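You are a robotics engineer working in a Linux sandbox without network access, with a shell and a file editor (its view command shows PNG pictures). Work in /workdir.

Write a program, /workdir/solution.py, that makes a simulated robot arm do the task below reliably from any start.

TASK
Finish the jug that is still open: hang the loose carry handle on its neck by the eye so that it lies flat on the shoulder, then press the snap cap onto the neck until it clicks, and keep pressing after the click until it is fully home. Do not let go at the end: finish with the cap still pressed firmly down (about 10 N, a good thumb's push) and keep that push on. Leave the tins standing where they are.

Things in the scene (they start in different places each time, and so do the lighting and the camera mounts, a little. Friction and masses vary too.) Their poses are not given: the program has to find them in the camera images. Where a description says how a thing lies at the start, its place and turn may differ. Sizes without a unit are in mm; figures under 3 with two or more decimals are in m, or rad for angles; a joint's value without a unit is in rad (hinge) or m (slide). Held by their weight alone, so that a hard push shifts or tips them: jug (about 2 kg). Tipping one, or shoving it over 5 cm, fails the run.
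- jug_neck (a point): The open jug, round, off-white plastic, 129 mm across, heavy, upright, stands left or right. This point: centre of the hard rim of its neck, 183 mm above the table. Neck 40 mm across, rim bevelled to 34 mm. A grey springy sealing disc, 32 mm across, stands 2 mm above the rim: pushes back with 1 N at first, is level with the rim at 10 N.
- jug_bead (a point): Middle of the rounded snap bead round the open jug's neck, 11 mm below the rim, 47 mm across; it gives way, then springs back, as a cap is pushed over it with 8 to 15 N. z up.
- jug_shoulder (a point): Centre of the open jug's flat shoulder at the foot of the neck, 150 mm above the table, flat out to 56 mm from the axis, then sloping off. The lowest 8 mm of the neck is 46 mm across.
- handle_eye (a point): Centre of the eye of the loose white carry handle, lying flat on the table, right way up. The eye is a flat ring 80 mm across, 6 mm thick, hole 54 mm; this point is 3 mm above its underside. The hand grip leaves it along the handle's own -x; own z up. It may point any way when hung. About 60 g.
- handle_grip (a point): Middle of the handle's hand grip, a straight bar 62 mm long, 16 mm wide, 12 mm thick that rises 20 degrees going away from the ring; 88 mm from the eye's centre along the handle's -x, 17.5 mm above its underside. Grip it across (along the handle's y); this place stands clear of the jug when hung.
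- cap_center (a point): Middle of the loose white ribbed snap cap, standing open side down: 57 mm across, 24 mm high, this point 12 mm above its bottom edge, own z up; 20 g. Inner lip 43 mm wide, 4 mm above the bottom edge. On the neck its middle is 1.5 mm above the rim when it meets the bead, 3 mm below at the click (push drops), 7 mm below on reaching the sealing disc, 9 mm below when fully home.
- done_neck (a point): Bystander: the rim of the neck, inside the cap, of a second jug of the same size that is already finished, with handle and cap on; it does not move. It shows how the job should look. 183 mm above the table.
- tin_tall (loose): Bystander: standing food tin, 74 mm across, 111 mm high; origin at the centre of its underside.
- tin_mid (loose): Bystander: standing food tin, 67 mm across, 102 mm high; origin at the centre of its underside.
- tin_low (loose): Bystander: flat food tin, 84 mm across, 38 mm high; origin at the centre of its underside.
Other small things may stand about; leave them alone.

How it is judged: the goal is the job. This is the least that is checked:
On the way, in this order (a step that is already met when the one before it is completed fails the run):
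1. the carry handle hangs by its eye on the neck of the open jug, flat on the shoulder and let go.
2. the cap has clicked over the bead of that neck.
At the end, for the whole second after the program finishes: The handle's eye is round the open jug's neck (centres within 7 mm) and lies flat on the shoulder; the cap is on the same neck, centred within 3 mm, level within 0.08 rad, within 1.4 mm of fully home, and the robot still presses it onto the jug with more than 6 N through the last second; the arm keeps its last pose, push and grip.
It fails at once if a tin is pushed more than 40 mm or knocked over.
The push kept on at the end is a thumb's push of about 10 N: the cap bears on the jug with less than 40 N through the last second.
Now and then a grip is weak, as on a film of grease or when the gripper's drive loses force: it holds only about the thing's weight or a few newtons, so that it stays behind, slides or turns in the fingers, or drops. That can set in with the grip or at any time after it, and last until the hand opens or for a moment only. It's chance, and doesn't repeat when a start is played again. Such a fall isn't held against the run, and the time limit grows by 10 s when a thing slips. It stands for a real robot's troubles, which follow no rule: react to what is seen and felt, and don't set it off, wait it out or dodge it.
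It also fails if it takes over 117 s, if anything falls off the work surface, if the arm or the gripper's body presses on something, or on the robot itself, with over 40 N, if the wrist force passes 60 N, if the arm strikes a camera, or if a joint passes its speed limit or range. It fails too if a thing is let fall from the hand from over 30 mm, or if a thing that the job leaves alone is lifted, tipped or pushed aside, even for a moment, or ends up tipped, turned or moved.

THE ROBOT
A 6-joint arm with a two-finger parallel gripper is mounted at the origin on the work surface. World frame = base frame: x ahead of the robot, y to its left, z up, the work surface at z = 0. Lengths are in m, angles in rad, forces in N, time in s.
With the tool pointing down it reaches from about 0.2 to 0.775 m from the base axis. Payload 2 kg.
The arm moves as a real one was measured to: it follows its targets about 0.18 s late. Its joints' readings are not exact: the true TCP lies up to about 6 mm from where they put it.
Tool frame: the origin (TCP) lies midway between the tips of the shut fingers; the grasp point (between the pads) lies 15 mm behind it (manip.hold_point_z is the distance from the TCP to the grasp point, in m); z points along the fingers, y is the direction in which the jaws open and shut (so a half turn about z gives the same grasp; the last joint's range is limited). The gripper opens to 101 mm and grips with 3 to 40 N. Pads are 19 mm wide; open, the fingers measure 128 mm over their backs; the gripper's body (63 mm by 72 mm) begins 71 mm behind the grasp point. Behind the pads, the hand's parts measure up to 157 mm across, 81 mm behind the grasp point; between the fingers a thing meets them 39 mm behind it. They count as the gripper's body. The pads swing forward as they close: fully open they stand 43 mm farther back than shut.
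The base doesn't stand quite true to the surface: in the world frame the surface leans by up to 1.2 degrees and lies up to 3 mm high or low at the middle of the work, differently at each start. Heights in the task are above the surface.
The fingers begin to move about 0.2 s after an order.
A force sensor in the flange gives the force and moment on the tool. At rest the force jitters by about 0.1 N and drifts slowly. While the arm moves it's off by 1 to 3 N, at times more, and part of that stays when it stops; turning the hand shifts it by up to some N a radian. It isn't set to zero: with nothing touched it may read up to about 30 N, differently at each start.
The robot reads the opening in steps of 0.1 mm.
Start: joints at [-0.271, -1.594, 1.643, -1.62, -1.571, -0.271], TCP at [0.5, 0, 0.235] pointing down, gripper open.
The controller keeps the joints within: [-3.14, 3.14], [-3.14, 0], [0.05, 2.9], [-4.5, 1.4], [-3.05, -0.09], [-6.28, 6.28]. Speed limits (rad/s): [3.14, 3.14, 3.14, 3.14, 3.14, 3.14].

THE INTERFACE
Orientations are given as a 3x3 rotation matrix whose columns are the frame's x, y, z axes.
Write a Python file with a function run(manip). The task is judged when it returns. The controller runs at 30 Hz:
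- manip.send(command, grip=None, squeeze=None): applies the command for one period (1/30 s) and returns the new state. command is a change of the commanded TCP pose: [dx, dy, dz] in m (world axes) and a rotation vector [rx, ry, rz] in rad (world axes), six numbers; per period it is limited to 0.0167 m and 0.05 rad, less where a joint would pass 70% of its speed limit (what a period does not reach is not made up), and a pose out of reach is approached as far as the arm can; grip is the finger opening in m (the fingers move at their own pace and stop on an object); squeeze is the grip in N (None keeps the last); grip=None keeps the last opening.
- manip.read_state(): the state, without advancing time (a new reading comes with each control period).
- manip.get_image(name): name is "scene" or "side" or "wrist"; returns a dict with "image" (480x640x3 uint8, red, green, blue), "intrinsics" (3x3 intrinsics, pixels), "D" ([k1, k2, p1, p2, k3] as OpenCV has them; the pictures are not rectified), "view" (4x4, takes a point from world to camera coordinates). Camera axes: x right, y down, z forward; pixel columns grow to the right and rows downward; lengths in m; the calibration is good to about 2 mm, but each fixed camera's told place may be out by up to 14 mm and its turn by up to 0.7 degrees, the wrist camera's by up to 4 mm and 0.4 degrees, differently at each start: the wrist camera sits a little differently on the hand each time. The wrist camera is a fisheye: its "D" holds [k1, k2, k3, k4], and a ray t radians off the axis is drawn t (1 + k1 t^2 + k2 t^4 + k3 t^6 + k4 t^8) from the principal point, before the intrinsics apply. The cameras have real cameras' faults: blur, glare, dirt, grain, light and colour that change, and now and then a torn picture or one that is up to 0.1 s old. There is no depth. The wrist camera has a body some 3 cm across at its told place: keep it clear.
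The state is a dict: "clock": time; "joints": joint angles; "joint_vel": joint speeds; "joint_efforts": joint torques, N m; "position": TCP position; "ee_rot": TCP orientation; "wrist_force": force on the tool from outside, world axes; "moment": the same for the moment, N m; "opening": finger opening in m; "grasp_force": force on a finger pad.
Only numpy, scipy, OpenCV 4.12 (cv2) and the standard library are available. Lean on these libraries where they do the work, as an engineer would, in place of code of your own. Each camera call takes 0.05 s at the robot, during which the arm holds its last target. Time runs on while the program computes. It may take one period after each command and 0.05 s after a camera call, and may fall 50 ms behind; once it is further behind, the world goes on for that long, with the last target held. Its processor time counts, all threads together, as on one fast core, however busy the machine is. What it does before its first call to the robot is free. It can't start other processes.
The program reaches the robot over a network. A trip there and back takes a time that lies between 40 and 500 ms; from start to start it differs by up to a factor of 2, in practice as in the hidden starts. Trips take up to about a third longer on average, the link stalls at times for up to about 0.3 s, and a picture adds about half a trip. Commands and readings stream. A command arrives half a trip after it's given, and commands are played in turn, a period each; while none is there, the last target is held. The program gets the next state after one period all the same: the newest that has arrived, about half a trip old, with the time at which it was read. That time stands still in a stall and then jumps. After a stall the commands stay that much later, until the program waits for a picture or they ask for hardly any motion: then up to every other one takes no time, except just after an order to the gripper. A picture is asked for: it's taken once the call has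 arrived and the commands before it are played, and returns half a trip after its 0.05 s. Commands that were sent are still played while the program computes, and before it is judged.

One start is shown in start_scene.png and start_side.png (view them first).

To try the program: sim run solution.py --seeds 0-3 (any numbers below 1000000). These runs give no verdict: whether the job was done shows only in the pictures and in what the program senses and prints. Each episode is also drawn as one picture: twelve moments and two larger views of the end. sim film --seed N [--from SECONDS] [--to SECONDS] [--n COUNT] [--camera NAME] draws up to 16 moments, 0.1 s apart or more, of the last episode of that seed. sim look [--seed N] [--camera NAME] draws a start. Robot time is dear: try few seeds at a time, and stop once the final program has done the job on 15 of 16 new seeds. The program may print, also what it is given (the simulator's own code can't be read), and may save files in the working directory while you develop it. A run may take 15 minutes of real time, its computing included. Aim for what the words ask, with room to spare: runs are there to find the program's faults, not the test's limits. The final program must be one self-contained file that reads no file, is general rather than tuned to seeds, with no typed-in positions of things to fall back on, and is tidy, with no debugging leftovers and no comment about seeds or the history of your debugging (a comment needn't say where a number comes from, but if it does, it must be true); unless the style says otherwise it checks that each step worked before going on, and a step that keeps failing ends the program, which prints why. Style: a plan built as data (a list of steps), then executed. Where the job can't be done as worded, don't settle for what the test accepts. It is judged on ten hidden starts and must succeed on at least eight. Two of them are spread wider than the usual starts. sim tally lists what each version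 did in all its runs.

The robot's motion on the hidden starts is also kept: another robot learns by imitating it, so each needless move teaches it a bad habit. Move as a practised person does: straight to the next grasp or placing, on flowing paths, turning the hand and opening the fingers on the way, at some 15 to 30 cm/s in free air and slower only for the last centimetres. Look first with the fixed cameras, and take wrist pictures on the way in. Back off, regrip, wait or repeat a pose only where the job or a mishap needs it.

View /workdir/start_scene.png

View /workdir/start_side.png

```bash
cd /workdir; ls -la; sim --help; nproc; python3 -c "import sys,scipy,numpy;print(sys.version,scipy.__version__,numpy.__version__)"; pip list 2>/dev/null
```

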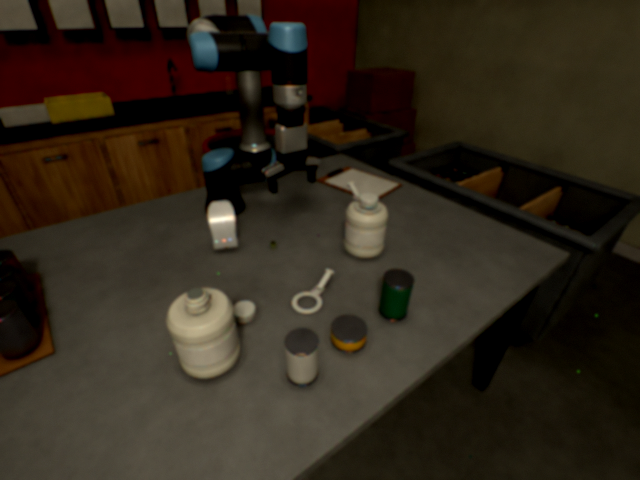

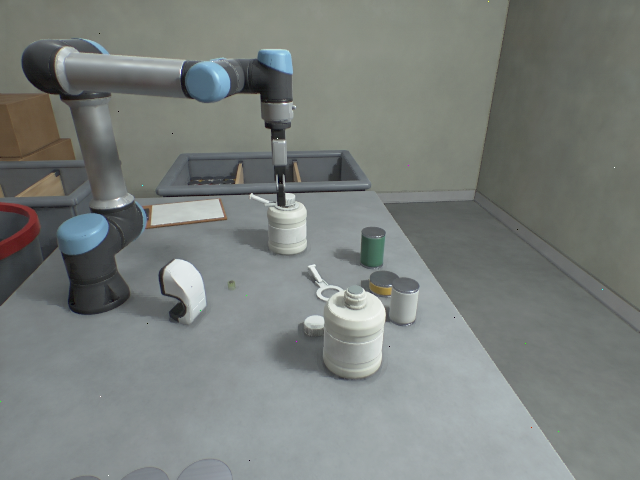

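```text
total 664
drwxr-xr-x  3 agent agent   4096 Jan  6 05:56 .
drwxr-xr-x 23 root  root    4096 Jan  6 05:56 ..
drwxr-xr-x  2 agent agent   4096 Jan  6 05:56 pics
-rw-r--r--  1 agent agent 320923 Jan  1  1970 start_scene.png
-rw-r--r--  1 agent agent 343779 Jan  1  1970 start_side.png
usage: sim [-h] {run,look,film,tally} ...

positional arguments:
  {run,look,film,tally}

options:
  -h, --help            show this help message and exit
4
3.13.15 (main, Aug  5 2026, 12:25:43) [GCC 15.3.0] 1.16.1 2.3.5
```

```bash
cd /workdir; for c in run look film tally; do sim $c --help; done; ls pics; sim tally; sim look --seed 1; ls pics
```

```text
usage: sim run [-h] [--seeds SEEDS] [--film] program

positional arguments:
  program

options:
  -h, --help     show this help message and exit
  --seeds SEEDS
  --film
usage: sim look [-h] [--seed SEED] [--camera CAMERA]

options:
  -h, --help       show this help message and exit
  --seed SEED
  --camera CAMERA
usage: sim film [-h] [--seed SEED] [--from START] [--to STOP] [--n N]
                [--camera CAMERA]

options:
  -h, --help       show this help message and exit
  --seed SEED
  --from START
  --to STOP
  --n N
  --camera CAMERA
usage: sim tally [-h] [program]

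positional arguments:
  program

options:
  -h, --help  show this help message and exit
no runs yet
picture: /workdir/pics/look_1.png
look_1.png
```

```bash
cd /workdir; for s in 2 3 4 5; do sim look --seed $s; done; sim look --seed 1 --camera wrist; ls pics; python3 -c "
import cv2,glob
for f in glob.glob('pics/*'): print(f,cv2.imread(f).shape)"
```

View /workdir/pics/look_1.png

```text
picture: /workdir/pics/look_2.png
picture: /workdir/pics/look_3.png
picture: /workdir/pics/look_4.png
picture: /workdir/pics/look_5.png
picture: /workdir/pics/look_6.png
look_1.png
look_2.png
look_3.png
look_4.png
look_5.png
look_6.png
pics/look_5.png (480, 640, 3)
pics/look_4.png (480, 640, 3)
pics/look_3.png (480, 640, 3)
pics/look_6.png (480, 640, 3)
pics/look_1.png (480, 640, 3)
pics/look_2.png (480, 640, 3)
```

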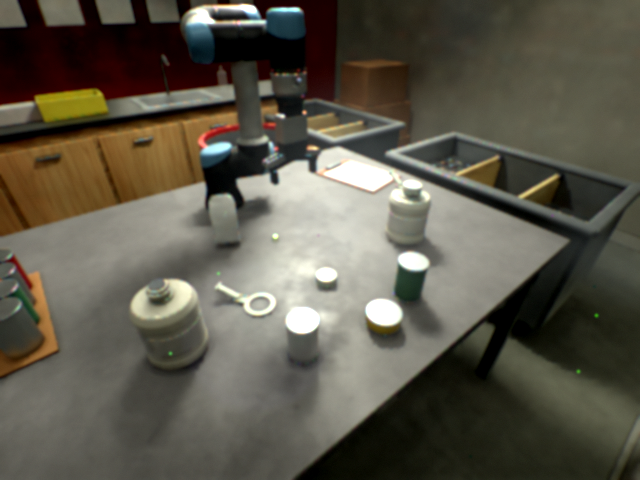

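```bash
cd /workdir; mkdir -p data; cat > cap0.py <<'E'
import numpy as np, pickle, time, os, glob
def run(manip):
    s=manip.read_state()
    d={'state':s}
    for n in ('scene','side','wrist'):
        d[n]=manip.get_image(n)
        print(n,manip.read_state()['clock'])
    d['scene2']=manip.get_image('scene');d['side2']=manip.get_image('side')
    d['hp']=manip.hold_point_z
    k=len(glob.glob('data/s_*.pkl'))
    name='data/s_%d_%d.pkl'%(k,int(abs(s['wrist_force'][0])*1e4))
    pickle.dump(d,open(name,'wb'))
    print(name)
    if k<4:
        print(s, d['hp'], [a for a in dir(manip) if a[0]!='_'])
        for n in ('scene','side','wrist'):
            print({k:v for k,v in d[n].items() if k!='image'})
E
time sim run cap0.py --seeds 0-1; ls data pics
```

```text
seed 0: ran (2.83 s)
  peaks (forces smoothed over 0.04 s; joint_speed as a share of its limit): {'wrist_N': 0.03, 'joint_speed': 0.0}
  printed:
    scene 0.225
    side 0.5333
    wrist 0.8417
    data/s_1_83006.pkl
    {'clock': 0.0, 'joints': array([-0.27132 , -1.593912,  1.643436, -1.620288, -1.5708  , -0.271344]), 'joint_vel': array([ 0.00070531, -0.00062683, -0.00223001, -0.0008528 , -0.00245537,
            0.00029355]), 'joint_efforts': array([-2.83129886e-01, -2.15454999e+01, -2.25070934e+01, -2.39835007e+00,
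           -9.83700345e-03,  1.56044944e-03]), 'position': array([4.99976415e-01, 3.53438116e-06, 2.34980753e-01]), 'ee_rot': array([[ 9.99999999e-01,  2.39999770e-05, -3.21286465e-05],
           [ 2.40001417e-05, -1.00000000e+00,  5.12485854e-06],
           [-3.21285235e-05, -5.12562962e-06, -9.99999999e-01]]), 'wrist_force': array([  8.30066309,  16.02783555, -26.85134169]), 'moment': array([ 0.29096599, -0.21617973, -0.03764402]), 'grasp_force': 0.0, 'opening': 0.100724} 0.015 ['PlanningError', 'get_image', 'hold_point_z', 'read_state', 'send']
    {'intrinsics': array([[334.28571429,   0.        , 321.5       ],
           [  0.        , 334.28571429, 245.5       ],
           [  0.        ,   0.        ,   1.        ]]), 'D': array([-0.0298,  0.    ,  0.    ,  0.    ,  0.    ]), 'view': array([[ 0.5998925 ,  0.79996951,  0.01333331, -0.35907227],
           [ 0.48310036, -0.3488895 , -0.80305053, -0.18240493],
           [-0.63776408,  0.48818532, -0.59576175,  1.32016455],
           [ 0.        ,  0.        ,  0.        ,  1.        ]])}
    {'intrinsics': array([[425.21 ,   0.   , 317.53 ],
           [  0.   , 425.21 , 238.465],
           [  0.   ,   0.   ,   1.   ]]), 'D': array([0., 0., 0., 0., 0.]), 'view': array([[ 9.90723414e-01, -1.35892933e-01,  4.77092964e-04,
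            -6.06401228e-01],
           [-5.66109486e-02, -4.15907003e-01, -9.07643413e-01,
             1.45188096e-01],
           [ 1.23540752e-01,  8.99196572e-01, -4.19741834e-01,
             1.13981940e+00],
           [ 0.00000000e+00,  0.00000000e+00,  0.00000000e+00,
             1.00000000e+00]])}
    {'intrinsics': array([[419.3,   0. , 319.5],
           [  0. , 419. , 239.5],
           [  0. ,   0. ,   1. ]]), 'D': array([-0.012,  0.   ,  0.   ,  0.   ]), 'view': array([[-4.22243631e-04, -9.99999894e-01, -1.86211784e-04,
            -1.12603538e-02],
           [-9.26793784e-01,  3.21397160e-04,  3.75570470e-01,
             3.89164502e-01],
           [-3.75570370e-01,  3.31162162e-04, -9.26793822e-01,
             5.98957617e-01],
           [ 0.00000000e+00,  0.00000000e+00,  0.00000000e+00,
             1.00000000e+00]])}
seed 1: ran (2.87 s)
  peaks (forces smoothed over 0.04 s; joint_speed as a share of its limit): {'wrist_N': 0.02, 'joint_speed': 0.0}
  printed:
    scene 0.2333
    side 0.5417
    wrist 0.8583
    data/s_0_24072.pkl
    {'clock': 0.0, 'joints': array([-0.271296, -1.593888,  1.6434  , -1.620312, -1.570788, -0.271284]), 'joint_vel': array([-0.00014836,  0.00052359, -0.00115272, -0.00080378,  0.00258554,
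            0.00133385]), 'joint_efforts': array([-1.32655996e-01, -2.10315900e+01, -2.25389891e+01, -2.41902668e+00,
            2.21790521e-02,  3.72087872e-03]), 'position': array([4.99999103e-01, 1.33769840e-05, 2.34989287e-01]), 'ee_rot': array([[ 1.00000000e+00, -1.19999644e-05,  5.77027209e-06],
           [-1.20000050e-05, -1.00000000e+00,  7.03789095e-06],
           [ 5.77018764e-06, -7.03796019e-06, -1.00000000e+00]]), 'wrist_force': array([  2.40724371, -15.22707009,  -6.92255878]), 'moment': array([-0.03274402,  0.10696365, -0.22615377]), 'grasp_force': 0.0, 'opening': 0.100724} 0.015 ['PlanningError', 'get_image', 'hold_point_z', 'read_state', 'send']
    {'intrinsics': array([[334.28571429,   0.        , 321.5       ],
           [  0.        , 334.28571429, 245.5       ],
           [  0.        ,   0.        ,   1.        ]]), 'D': array([-0.0298,  0.    ,  0.    ,  0.    ,  0.    ]), 'view': array([[ 6.19355206e-01,  7.85110889e-01,  1.45937666e-04,
            -3.80141067e-01],
           [ 4.38286735e-01, -3.45599692e-01, -8.29738266e-01,
            -1.67074432e-01],
           [-6.51386112e-01,  5.13966677e-01, -5.58152657e-01,
             1.30905325e+00],
           [ 0.00000000e+00,  0.00000000e+00,  0.00000000e+00,
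             1.00000000e+00]])}
    {'intrinsics': array([[425.21 ,   0.   , 317.53 ],
           [  0.   , 425.21 , 238.465],
           [  0.   ,   0.   ,   1.   ]]), 'D': array([0., 0., 0., 0., 0.]), 'view': array([[ 0.9870992 , -0.15389884, -0.04416248, -0.60184488],
           [-0.10821069, -0.4379599 , -0.89245816,  0.17175013],
           [ 0.11800688,  0.88572359, -0.44896336,  1.1385986 ],
           [ 0.        ,  0.        ,  0.        ,  1.        ]])}
    {'intrinsics': array([[419.3,   0. , 319.5],
           [  0. , 419. , 239.5],
           [  0. ,   0. ,   1. ]]), 'D': array([-0.012,  0.   ,  0.   ,  0.   ]), 'view': array([[-4.22319896e-04, -9.99999893e-01, -1.86145995e-04,
            -1.12626059e-02],
           [-9.26793812e-01,  3.21492574e-04,  3.75570403e-01,
             3.89163981e-01],
           [-3.75570303e-01,  3.31129809e-04, -9.26793849e-01,
             5.98958913e-01],
           [ 0.00000000e+00,  0.00000000e+00,  0.00000000e+00,
             1.00000000e+00]])}
2 run
data:
s_0_24072.pkl
s_1_83006.pkl

pics:
look_1.png
look_2.png
look_3.png
look_4.png
look_5.png
look_6.png

real	0m6.205s
user	0m0.024s
sys	0m0.004s
```

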